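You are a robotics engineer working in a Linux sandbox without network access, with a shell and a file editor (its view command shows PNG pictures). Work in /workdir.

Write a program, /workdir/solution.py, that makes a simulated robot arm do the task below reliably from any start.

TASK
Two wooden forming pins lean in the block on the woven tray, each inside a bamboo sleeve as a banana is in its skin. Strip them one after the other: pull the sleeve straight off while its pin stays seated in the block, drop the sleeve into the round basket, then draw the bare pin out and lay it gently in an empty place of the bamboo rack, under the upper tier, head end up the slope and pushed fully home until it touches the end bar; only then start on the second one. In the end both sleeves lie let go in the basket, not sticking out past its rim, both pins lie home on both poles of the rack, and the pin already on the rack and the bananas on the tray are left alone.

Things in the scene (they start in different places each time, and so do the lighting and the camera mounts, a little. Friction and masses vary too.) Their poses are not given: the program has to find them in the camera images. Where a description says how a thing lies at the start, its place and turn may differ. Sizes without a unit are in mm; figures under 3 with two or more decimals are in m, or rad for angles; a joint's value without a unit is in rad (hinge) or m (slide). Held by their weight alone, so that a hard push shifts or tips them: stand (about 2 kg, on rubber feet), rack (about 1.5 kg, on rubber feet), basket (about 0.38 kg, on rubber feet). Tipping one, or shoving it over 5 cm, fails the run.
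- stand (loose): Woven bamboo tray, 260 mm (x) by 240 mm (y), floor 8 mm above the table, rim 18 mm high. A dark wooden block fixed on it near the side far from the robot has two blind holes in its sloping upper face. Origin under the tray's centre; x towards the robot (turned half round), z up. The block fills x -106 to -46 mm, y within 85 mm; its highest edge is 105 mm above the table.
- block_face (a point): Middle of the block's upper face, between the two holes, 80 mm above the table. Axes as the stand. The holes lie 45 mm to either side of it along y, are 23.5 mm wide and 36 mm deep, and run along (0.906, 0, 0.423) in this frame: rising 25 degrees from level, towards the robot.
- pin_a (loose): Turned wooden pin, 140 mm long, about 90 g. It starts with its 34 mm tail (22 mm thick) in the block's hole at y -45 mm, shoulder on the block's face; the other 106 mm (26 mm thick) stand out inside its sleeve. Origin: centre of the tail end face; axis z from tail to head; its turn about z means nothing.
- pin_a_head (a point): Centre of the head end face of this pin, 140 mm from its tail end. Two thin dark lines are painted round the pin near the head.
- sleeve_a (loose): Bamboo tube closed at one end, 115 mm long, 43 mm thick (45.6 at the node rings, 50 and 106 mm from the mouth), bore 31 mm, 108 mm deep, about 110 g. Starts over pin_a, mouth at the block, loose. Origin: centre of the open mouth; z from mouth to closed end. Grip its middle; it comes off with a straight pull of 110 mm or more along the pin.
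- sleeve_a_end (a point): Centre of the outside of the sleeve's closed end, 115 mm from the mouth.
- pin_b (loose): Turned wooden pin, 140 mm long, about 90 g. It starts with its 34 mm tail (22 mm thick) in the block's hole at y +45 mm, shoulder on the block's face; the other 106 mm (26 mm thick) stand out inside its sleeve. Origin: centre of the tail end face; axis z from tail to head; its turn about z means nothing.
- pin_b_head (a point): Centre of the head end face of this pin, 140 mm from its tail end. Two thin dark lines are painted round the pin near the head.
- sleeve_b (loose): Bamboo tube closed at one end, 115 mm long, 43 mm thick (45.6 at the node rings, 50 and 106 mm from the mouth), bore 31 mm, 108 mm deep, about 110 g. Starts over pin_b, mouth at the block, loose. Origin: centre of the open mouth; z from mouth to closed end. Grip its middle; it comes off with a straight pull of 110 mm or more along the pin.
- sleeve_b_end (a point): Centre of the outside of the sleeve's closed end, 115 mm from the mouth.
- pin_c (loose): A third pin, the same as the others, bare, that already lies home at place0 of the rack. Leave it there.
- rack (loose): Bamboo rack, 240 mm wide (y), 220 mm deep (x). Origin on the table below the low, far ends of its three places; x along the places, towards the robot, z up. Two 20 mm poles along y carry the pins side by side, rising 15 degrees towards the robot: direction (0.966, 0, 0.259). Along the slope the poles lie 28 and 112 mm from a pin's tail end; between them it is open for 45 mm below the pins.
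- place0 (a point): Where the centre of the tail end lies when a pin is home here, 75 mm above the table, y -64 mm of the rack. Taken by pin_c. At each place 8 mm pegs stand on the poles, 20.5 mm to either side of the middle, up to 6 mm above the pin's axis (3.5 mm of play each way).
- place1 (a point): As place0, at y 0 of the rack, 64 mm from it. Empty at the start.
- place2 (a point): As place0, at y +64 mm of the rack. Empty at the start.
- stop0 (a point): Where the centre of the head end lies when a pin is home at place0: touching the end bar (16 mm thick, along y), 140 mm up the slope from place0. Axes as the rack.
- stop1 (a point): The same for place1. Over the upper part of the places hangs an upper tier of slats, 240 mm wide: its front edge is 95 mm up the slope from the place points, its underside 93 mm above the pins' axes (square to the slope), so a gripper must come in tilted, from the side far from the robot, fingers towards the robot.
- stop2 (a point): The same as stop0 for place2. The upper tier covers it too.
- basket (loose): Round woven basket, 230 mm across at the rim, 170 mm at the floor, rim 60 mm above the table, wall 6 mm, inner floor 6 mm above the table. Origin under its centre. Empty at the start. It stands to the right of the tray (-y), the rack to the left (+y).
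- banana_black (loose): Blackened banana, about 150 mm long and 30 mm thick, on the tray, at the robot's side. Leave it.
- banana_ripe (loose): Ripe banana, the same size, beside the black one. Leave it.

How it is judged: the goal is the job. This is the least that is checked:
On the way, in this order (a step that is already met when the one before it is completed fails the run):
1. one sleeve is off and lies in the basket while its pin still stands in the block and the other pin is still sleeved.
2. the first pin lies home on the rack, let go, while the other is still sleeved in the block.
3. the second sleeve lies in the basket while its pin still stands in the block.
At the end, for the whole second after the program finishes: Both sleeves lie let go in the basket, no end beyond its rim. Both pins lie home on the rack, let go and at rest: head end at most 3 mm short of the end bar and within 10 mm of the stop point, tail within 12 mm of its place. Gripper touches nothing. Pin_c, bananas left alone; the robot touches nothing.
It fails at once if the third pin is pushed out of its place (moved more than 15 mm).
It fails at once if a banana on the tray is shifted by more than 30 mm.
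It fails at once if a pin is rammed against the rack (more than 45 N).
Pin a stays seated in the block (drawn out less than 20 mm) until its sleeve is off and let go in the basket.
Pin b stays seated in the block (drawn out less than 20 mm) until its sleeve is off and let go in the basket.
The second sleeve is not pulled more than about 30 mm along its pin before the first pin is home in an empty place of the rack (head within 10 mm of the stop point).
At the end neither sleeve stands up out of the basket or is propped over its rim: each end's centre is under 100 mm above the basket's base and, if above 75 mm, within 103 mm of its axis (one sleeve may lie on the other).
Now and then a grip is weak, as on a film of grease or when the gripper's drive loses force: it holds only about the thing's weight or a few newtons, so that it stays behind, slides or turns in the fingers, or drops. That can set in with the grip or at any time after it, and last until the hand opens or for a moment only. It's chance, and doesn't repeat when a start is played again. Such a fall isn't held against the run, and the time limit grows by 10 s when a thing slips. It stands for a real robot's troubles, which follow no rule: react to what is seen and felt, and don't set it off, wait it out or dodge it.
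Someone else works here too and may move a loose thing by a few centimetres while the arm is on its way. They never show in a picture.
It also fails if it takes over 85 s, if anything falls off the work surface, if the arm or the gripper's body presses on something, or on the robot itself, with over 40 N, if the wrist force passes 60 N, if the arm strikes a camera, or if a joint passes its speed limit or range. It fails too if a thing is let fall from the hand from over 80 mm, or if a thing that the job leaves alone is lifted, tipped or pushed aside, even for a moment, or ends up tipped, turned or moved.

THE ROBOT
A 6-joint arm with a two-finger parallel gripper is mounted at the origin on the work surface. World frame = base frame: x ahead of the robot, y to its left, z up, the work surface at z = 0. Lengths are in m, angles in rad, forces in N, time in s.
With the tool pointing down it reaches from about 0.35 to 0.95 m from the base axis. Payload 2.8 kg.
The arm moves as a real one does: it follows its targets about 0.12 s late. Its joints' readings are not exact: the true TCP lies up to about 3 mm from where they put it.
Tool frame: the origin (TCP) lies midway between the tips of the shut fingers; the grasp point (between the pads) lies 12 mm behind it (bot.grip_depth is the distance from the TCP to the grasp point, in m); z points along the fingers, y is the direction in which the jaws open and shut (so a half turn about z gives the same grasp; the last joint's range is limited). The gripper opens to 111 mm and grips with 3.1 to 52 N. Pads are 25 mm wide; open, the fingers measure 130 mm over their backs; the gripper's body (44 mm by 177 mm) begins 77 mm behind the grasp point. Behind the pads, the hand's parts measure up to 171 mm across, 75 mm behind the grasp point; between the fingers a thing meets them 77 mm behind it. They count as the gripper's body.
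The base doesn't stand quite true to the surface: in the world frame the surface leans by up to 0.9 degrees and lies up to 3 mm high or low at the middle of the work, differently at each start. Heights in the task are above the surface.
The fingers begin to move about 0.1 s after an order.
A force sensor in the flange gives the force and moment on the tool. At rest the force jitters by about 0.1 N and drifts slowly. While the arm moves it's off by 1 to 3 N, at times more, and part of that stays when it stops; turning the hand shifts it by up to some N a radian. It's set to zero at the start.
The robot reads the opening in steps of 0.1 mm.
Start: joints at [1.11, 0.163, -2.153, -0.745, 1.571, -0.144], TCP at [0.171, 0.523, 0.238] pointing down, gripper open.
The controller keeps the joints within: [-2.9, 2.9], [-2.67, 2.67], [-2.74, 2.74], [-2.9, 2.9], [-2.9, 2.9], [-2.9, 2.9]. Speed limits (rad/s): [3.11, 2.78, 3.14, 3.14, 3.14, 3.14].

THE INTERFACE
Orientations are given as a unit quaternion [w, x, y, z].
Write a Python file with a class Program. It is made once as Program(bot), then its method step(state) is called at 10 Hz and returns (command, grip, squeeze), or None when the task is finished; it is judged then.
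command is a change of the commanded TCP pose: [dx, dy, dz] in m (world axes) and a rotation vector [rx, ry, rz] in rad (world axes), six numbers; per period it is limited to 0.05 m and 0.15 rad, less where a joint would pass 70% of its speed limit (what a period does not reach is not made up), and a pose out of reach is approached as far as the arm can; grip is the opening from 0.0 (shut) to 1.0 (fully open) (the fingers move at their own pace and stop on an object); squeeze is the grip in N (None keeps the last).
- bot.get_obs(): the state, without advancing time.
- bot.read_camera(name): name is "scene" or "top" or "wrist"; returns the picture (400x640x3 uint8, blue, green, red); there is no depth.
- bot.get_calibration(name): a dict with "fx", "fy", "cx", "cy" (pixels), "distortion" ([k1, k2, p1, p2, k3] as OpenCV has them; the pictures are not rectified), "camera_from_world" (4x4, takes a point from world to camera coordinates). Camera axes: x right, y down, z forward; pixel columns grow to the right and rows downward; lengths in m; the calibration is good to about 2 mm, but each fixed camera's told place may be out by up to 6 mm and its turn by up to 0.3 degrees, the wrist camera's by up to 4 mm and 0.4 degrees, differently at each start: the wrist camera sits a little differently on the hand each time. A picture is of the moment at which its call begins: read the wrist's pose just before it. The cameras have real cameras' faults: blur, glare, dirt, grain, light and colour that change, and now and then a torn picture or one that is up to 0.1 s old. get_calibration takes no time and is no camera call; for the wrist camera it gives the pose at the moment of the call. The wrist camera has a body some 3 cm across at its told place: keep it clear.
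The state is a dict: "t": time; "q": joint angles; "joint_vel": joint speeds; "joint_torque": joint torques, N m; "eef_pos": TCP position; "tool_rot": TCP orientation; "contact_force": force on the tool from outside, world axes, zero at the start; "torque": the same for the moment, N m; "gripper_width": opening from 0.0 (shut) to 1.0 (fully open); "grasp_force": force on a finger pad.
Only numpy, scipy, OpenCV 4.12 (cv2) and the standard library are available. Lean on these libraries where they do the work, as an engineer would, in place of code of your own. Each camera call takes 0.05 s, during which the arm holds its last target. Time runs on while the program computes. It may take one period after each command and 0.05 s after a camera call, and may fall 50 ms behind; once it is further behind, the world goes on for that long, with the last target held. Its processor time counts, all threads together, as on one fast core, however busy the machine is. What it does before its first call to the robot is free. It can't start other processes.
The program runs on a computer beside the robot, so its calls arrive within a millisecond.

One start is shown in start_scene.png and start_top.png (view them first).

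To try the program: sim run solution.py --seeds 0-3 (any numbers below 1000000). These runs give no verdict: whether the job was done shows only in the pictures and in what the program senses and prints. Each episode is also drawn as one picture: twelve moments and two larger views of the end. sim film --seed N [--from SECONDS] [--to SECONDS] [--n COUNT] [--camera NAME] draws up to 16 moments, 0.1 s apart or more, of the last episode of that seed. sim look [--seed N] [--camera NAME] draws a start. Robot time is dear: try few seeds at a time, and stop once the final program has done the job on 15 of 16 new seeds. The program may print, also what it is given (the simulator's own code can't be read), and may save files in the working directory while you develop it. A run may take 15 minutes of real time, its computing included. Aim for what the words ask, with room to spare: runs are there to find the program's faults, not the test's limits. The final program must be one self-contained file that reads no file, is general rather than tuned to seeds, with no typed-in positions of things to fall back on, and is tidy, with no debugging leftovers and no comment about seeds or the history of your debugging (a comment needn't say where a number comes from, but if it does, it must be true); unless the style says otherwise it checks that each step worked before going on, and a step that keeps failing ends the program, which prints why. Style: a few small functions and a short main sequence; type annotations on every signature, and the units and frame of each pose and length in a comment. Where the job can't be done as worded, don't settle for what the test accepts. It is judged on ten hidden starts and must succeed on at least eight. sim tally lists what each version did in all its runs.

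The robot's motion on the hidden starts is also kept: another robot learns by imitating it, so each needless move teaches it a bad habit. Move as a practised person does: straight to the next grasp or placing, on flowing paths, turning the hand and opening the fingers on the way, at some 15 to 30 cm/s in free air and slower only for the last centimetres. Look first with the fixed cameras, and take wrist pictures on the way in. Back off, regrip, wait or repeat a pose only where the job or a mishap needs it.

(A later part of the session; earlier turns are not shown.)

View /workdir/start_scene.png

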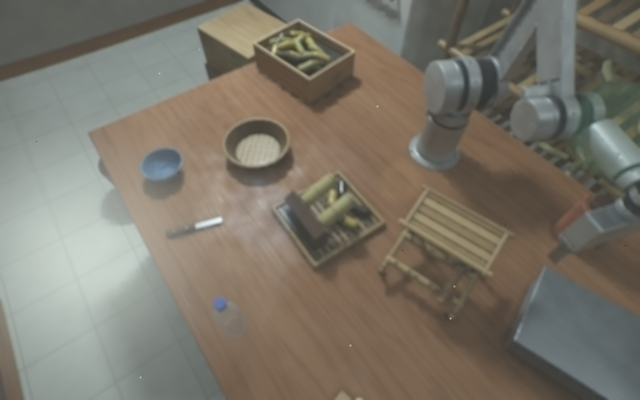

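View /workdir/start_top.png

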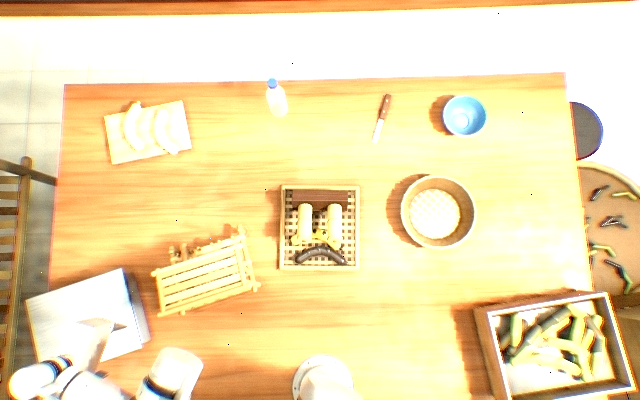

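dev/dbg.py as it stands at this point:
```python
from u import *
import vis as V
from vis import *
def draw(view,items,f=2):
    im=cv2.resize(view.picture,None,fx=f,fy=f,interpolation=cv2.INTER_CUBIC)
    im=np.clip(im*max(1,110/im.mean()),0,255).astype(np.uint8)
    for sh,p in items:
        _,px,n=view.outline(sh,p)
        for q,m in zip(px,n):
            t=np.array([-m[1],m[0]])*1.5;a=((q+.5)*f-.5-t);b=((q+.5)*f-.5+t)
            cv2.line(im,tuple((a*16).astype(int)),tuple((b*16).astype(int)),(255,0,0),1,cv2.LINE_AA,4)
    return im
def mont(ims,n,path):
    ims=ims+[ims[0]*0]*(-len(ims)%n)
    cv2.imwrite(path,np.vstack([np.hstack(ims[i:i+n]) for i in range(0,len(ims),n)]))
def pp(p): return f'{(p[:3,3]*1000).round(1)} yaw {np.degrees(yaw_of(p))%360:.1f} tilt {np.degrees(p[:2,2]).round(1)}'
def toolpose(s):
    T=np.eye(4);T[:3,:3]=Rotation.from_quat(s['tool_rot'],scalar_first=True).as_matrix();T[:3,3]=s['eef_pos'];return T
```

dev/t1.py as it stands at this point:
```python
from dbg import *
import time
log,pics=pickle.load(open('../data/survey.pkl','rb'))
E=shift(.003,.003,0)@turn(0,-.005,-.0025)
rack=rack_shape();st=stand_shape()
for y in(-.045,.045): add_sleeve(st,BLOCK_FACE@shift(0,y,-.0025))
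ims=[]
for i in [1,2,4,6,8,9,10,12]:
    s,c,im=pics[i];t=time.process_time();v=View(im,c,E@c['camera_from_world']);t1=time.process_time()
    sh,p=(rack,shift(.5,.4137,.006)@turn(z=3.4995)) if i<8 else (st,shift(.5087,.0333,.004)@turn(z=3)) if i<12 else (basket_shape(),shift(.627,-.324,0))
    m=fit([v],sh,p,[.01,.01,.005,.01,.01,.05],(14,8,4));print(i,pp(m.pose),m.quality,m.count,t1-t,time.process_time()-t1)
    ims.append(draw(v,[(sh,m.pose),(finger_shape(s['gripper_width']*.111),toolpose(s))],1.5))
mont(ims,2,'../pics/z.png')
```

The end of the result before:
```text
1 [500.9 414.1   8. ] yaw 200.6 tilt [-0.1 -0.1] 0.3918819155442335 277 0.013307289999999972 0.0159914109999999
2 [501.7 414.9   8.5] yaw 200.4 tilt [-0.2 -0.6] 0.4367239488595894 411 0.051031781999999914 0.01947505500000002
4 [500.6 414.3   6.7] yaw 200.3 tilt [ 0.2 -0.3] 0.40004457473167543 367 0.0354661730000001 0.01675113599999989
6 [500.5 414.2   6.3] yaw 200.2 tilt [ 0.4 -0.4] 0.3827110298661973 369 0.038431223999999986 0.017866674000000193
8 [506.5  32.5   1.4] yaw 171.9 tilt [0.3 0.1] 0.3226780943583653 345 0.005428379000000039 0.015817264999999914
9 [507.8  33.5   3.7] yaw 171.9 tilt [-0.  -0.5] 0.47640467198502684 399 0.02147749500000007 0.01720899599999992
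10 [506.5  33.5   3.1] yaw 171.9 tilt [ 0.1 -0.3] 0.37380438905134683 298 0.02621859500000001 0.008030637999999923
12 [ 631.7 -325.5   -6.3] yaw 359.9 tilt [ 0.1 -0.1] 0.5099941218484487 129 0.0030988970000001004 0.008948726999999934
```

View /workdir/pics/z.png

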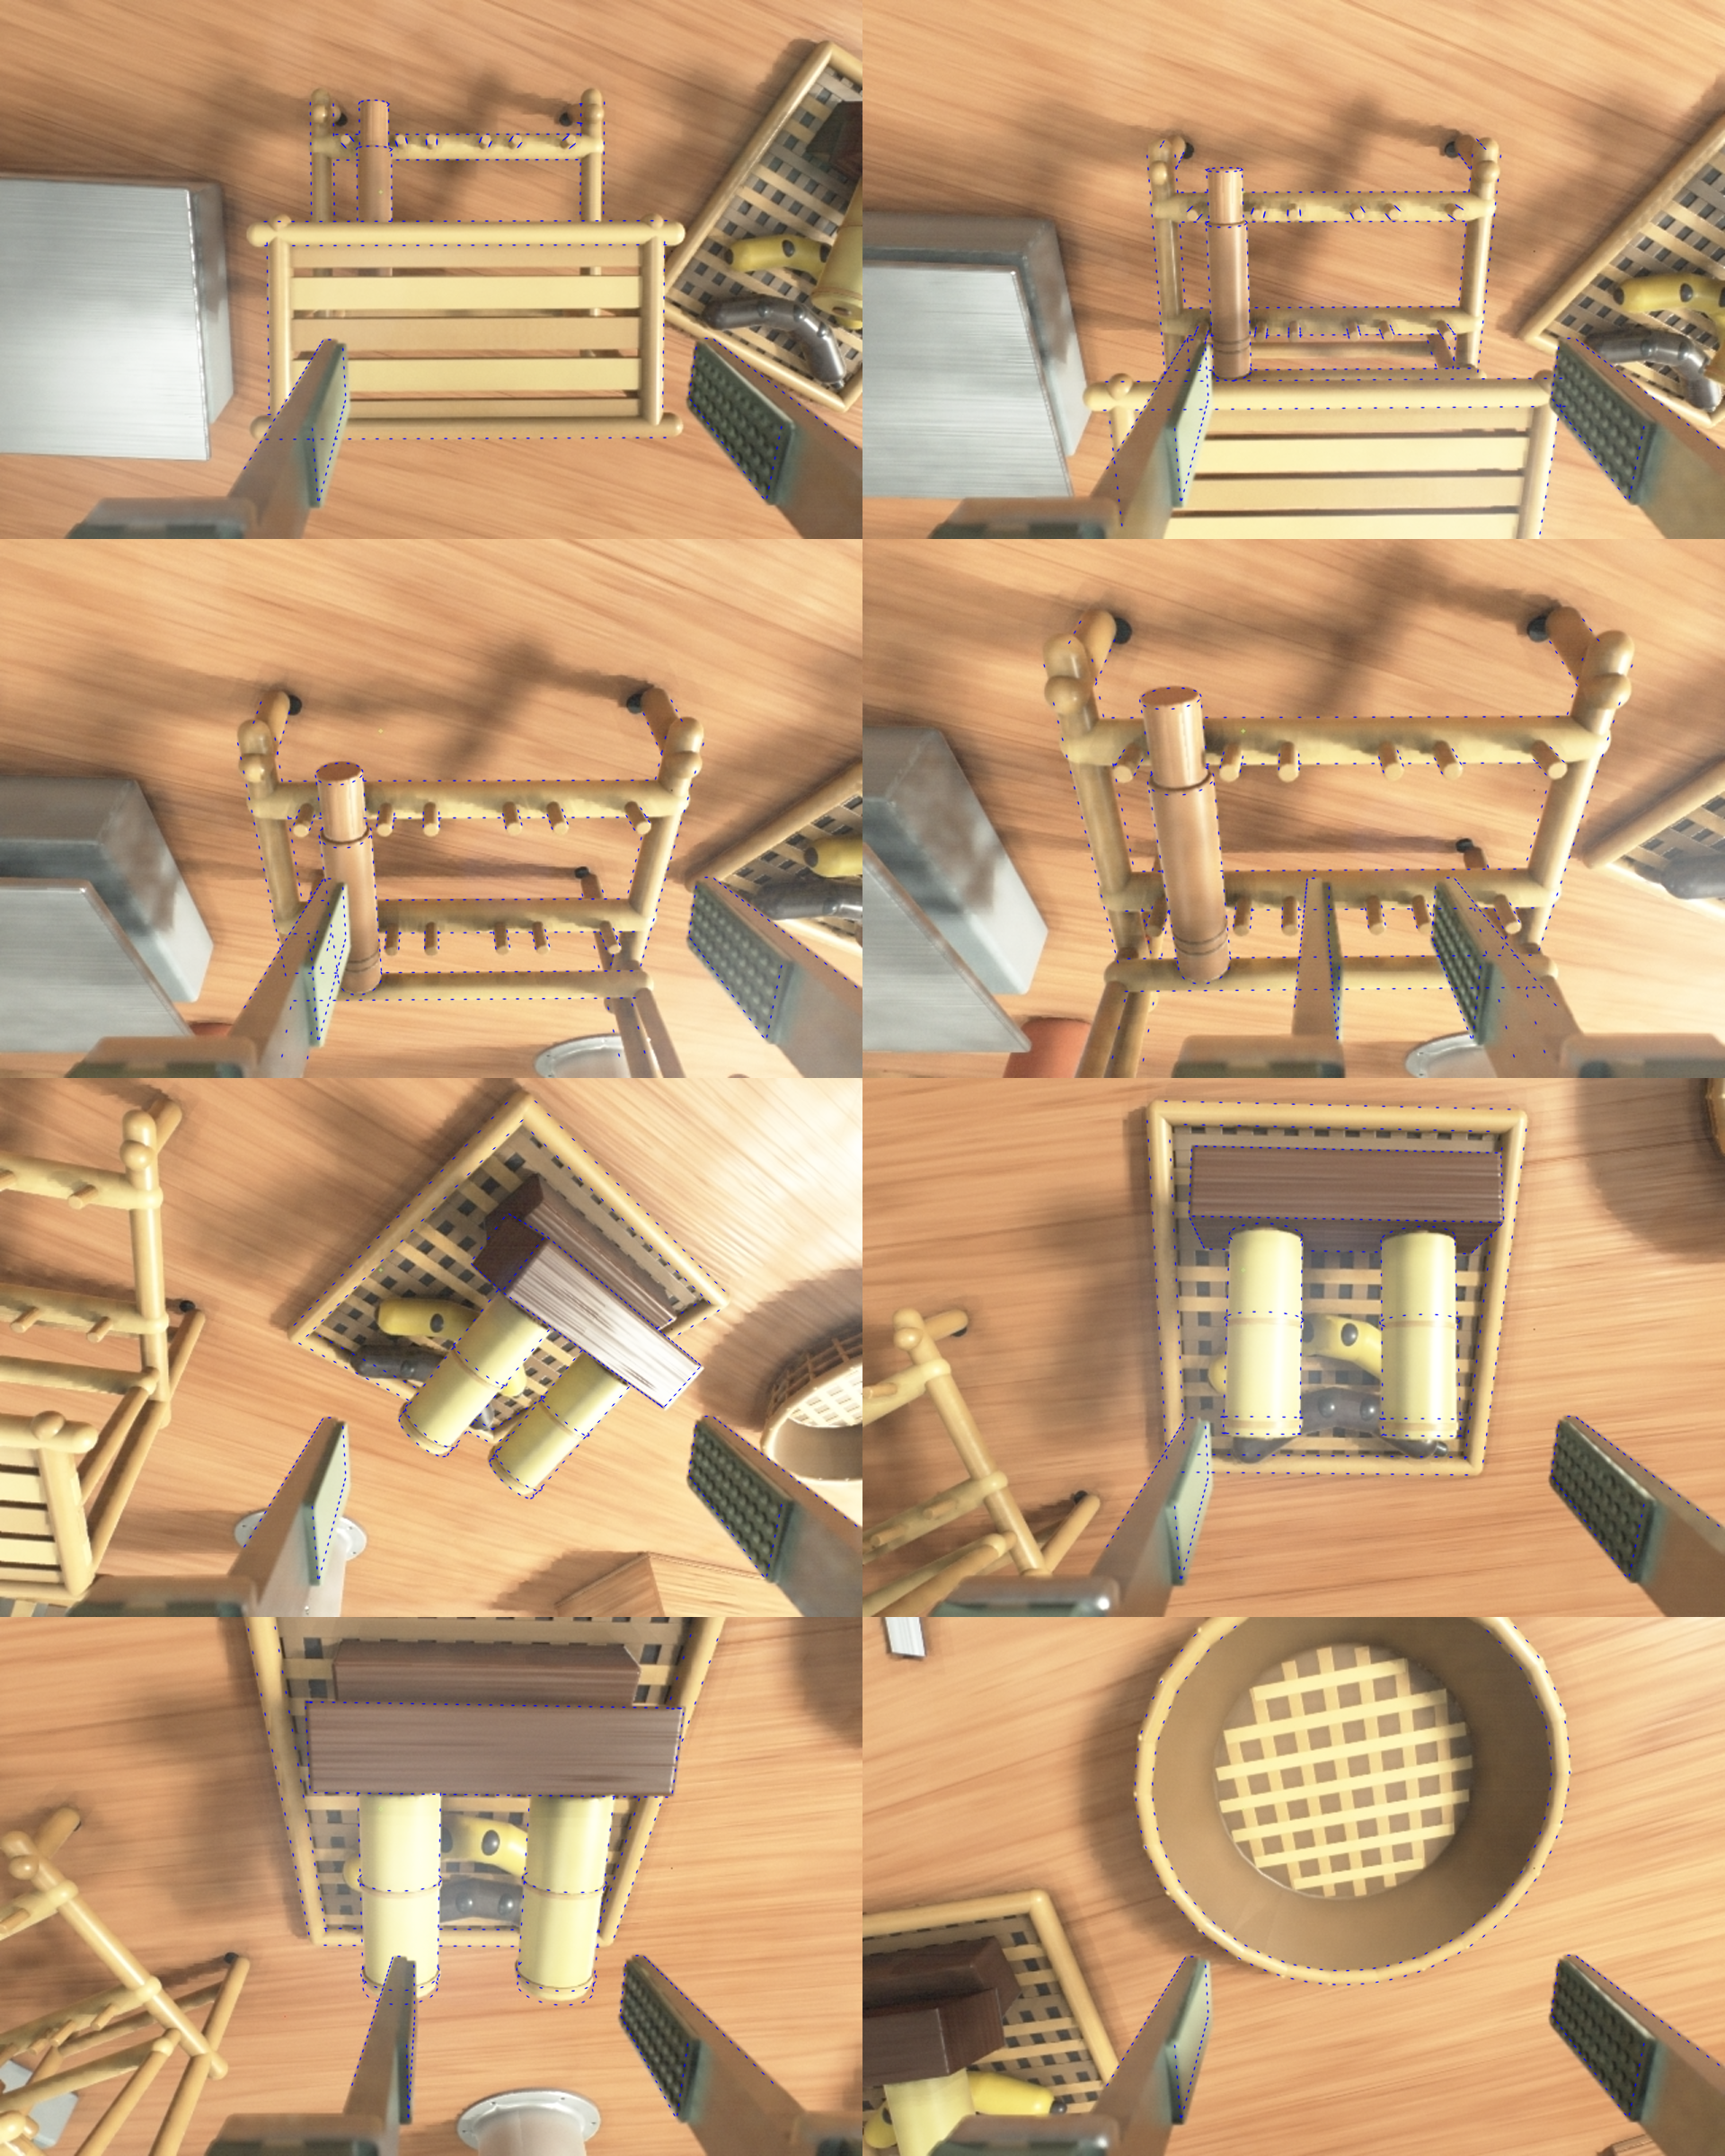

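```bash
cd /workdir/dev; cat > geo.py <<'E'
from dbg import *
def allpix(v,sh,pose):
    cam=v.camera_from_world@pose;eye=inv(cam)[:3,3];P=sh.edges[:,:3];A=sh.edges[:,3:6]
    P=P+sh.edges[:,6:]*unit(np.cross(A,P-eye));px=v.project(apply(cam,P));t=unit(v.project(apply(cam,P+A*MM))-px)
    c,r=np.clip(px,0,[639,399]).astype(int).T
    return px,t@[[0,1],[-1,0]],(v.clear[r,c]>0)&~sh.hidden(eye,P)&(apply(cam,P)[:,2]>.04)
# freeze sample counts
_r=round
def refine(build,par,views,poses,share=None,sig=(.003,.003,.003,.01,.01,.03),its=(6,5,4,3,3,3)):
    names=list(par);x=np.array([par[k] for k in names],float);x0=x.copy()
    share=share or list(range(len(views)));poses=list(poses);mv=np.zeros(6*len(poses))
    cnt=[]
    def mk(x,i,rec=False):
        if rec:
            cnt.clear();V.round=lambda a:(cnt.append(_r(a)),cnt[-1])[1]
        else:
            it=iter(cnt);V.round=lambda a:next(it)
        s=build(dict(zip(names,x)),i);V.round=_r;return s
    for reach in its:
        Js=[];O=[];S=[]
        for i,v in enumerate(views):
            k=share[i];p=poses[k];sh=mk(x,i,True);px,n,ok=allpix(v,sh,p)
            J=np.zeros((len(px),len(x)+6*len(poses)))
            for j in range(len(x)):
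                d=x.copy();d[j]+=.1;J[:,j]=((allpix(v,mk(d,i),p)[0]-px)*n).sum(1)/.1
            for j in range(6):
                d=np.zeros(6);d[j]=1e-4;J[:,len(x)+6*k+j]=((allpix(v,sh,p@shift(*d[:3])@turn(*d[3:]))[0]-px)*n).sum(1)/1e-4
            o,s=v.edge_offsets(px[ok],n[ok],reach);Js.append(J[ok]);O.append(o);S.append(s)
        J,O,S=map(np.concatenate,(Js,O,S));pr=np.diag(np.r_[np.ones(len(x))/2**2,np.tile(1/np.square(sig),len(poses))]);c=np.zeros(J.shape[1])
        for sp in np.geomspace(reach/2,.8,6):
            L=S*np.exp(-.5*((O-(J@c)[:,None])/sp)**2);w=L/(L.sum(1,keepdims=True)+.3)/(2*sp)**2
            H=J.T*w.sum(1)@J+pr;c=np.linalg.solve(H,J.T@(w*O).sum(1)-pr@np.r_[x-x0,mv])
        x+=c[:len(x)];mv+=c[len(x):]
        poses=[p@shift(*d[:3])@turn(*d[3:]) for p,d in zip(poses,c[len(x):].reshape(-1,6))]
    sd=np.sqrt(np.diag(np.linalg.inv(H)))
    print('q',L.max(1).mean(),', '.join(f'{k}={a:.1f}({s:.1f})' for k,a,s in zip(names,x,sd)))
    return dict(zip(names,x)),poses
E
cat > t2.py <<'E'
from geo import *
log,pics=pickle.load(open('../data/survey.pkl','rb'))
E=shift(.003,.003,0)@turn(0,-.005,-.0025)
def wv(i,cover=True):
    s,c,im=pics[i];v=View(im,c,E@c['camera_from_world']);w=s['gripper_width']*111
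    if cover:
        for sg in(-1,1): v.cover(apply(toolpose(s),MM*np.array([(x,sg*(w/2+y),z) for x in(-15,15) for y,z in((-3,3),(9,3),(-3,-90),(14,-90))])))
        v.clear[360:]=0
    return v
def rack(p,i):
    s=Shape()
    for x,z,h,r in((28,p['p1'],108,10),(112,-23,108,10),(p['bx'],p['bz'],108,8),(p['fx'],p['fz'],120,p['fr']),(p['kx'],p['fz'],120,p['fr'])): s.rod(RACK_SLOPE,(x,-h,z),(x,h,z),r)
    for g in(-1,1):
        y=g*p['y']
        s.rod(RACK_SLOPE,(-10,y,p['rz']),(195,y,p['rz']),p['rr']);s.rod(RACK_SLOPE,(95,y,p['sz']),(214,y,p['sz']),p['sr'])
        s.rod(OWN,(p['lx'],y,8),(p['lx'],y,60),p['lr']);s.rod(OWN,(p['b0'],y,8),(p['b1'],y,225),p['lr'],16)
        s.rod(OWN,(p['c0'],y,105),(p['c1'],y,205),p['cr'])
    for x in (28,112):
        for y in np.add.outer([-64, 0, 64], [-20.5, 20.5]).ravel():
            s.rod(RACK_SLOPE,(x,y,-12),(x,y,p['pt']),4,6); s.ring(RACK_SLOPE@shift(x*MM,y*MM)@turn(y=-np.pi/2),p['pt'],4,6)
    s.box(RACK_SLOPE,(101,-108,96),(214,108,100))
    return add_pin(s,RACK_SLOPE@shift(p['cx']*MM,-.064+p['cy']*MM,p['cz']*MM)@turn(y=p['cp']*DEG))
ids=[0,1,2,3,4,5,6,7,8,9,10,11];vs=[wv(i) for i in ids]
P=shift(.5007,.4143,.0075)@turn(z=3.497)
p,ps=refine(rack,dict(p1=-23,bx=148,bz=0,fx=101,fz=100,fr=7,kx=214,y=108,rz=-23,rr=9,sz=100,sr=7,lx=8,lr=8,b0=187,b1=187,c0=146,c1=146,cr=7,pt=6,cx=0,cy=0,cz=0,cp=0),vs,[P]*len(vs))
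for q in ps: print(pp(q))
ims=[draw(v,[(rack(p,0),q)],1.5) for v,q in list(zip(vs,ps)) if 1];ims=[ims[i] for i in (0,6,7,11)]
def stand(p,i):
    s=Shape();a,b,z=p['a'],p['b'],p['z']
    rim=[(a,b,z),(-a,b,z),(-a,-b,z),(a,-b,z)]
    for a,b in zip(rim,rim[1:]+rim[:1]): s.rod(OWN,a,b,p['r'],12)
    F=shift(p['fx']*MM,0,.08)@turn(y=-25*DEG);h=p['h'];d=-p['d']
    s.box(F,(d,-85,-h),(0,85,h));s.box(OWN,(-104,-79,8),(-55,79,40))
    s.line(F,(0,-85,h),(0,85,h),(d,85,h),(d,-85,h),(0,-85,h),step=5)
    for y in(-85,85): s.line(F,(0,y,h),(0,y,-h),(d,y,-h),(d,y,h))
    s.line(F,(0,-85,-h),(0,85,-h))
    x,y,z=p['ux'],p['uy'],p['uz'];s.line(OWN,(-60,y,z),(x,y,z),(x,y,9),(x,-y,9),(x,-y,z),(-60,-y,z))
    for k,y in(('a',-45),('b',45)): add_sleeve(s,F@shift(p[k+'x']*MM,(y+p[k+'y'])*MM,p[k+'z']*MM)@turn(0,p[k+'p']*DEG,p[k+'w']*DEG))
    return s
vs=[wv(i) for i in (1,2,7,8,9,10,11,12)];P=shift(.5075,.0333,.004)@turn(z=3)
p,ps=refine(stand,dict(a=130,b=120,z=12,r=7,fx=-57.5,h=27.5,d=40,ux=-104,uy=79,uz=40,**{k+j:(-2.5 if j=='z' else 0) for k in'ab' for j in'xyzpw'}),vs,[P]*len(vs))
for q in ps: print(pp(q))
ims+=[draw(v,[(stand(p,0),q)],1.5) for v,q in list(zip(vs,ps))[3:7]]
mont(ims,2,'../pics/z.png')
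E
OPENBLAS_NUM_THREADS=1 python3 t2.py
```

View /workdir/pics/z.png

```text
q 0.4919516094114175 p1=-22.8(0.3), bx=148.1(0.4), bz=0.2(0.4), fx=101.2(0.5), fz=101.3(0.7), fr=6.5(0.1), kx=215.3(0.5), y=108.2(0.1), rz=-22.9(0.3), rr=8.0(0.1), sz=100.2(0.8), sr=7.2(0.2), lx=8.3(0.3), lr=7.5(0.1), b0=184.0(0.6), b1=184.1(0.9), c0=144.8(0.6), c1=147.4(0.8), cr=6.6(0.2), pt=5.6(0.2), cx=-0.6(0.2), cy=0.2(0.1), cz=-2.3(0.5), cp=-0.7(0.3)
[501.9 414.6   5.4] yaw 200.6 tilt [-0.  -0.6]
[500.7 414.6   6.7] yaw 200.4 tilt [ 0.1 -0.3]
[500.9 415.    7.4] yaw 200.4 tilt [ 0.1 -0.7]
[500.9 414.4   7.3] yaw 200.5 tilt [ 0.  -0.4]
[500.8 414.8   7.2] yaw 200.4 tilt [ 0.1 -0.5]
[500.5 414.4   7.4] yaw 200.1 tilt [ 0.2 -0.6]
[500.8 414.7   7. ] yaw 200.4 tilt [ 0.1 -0.5]
[501.  415.1   7.5] yaw 200.4 tilt [ 0.1 -0.5]
[500.9 414.8   7.2] yaw 200.4 tilt [ 0.1 -0.4]
[501.3 414.9   6.3] yaw 200.7 tilt [-0.2 -0.1]
[501.2 414.5   7.1] yaw 200.3 tilt [ 0.3 -0.3]
[500.6 415.2   7.2] yaw 200.5 tilt [ 0.2 -0.3]
q 0.5315131044596932 a=129.9(0.3), b=120.2(0.2), z=11.5(0.5), r=7.6(0.1), fx=-58.2(0.4), h=28.3(0.4), d=40.0(0.2), ux=-106.4(0.4), uy=78.0(0.3), uz=41.7(0.8), ax=1.0(0.3), ay=0.4(0.3), az=-4.1(0.7), ap=3.4(0.5), aw=-0.1(0.2), bx=1.0(0.3), by=0.7(0.4), bz=-3.5(0.8), bp=3.7(0.5), bw=-0.0(0.3)
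[506.6  33.5   3.2] yaw 171.9 tilt [ 0.1 -0.3]
[507.5  32.4   4.1] yaw 172.3 tilt [0.1 0.1]
[508.3  33.9   4.6] yaw 172.1 tilt [ 0. -0.]
[507.4  33.5   4. ] yaw 171.8 tilt [ 0.2 -0.7]
[507.4  33.5   3.1] yaw 171.9 tilt [-0.3 -0.3]
[507.1  33.5   3. ] yaw 171.9 tilt [-0.4 -0.3]
[506.3  33.5   3.5] yaw 171.9 tilt [ 0.  -0.4]
[507.5  33.1   3.2] yaw 171.6 tilt [-0.1 -0.2]
```

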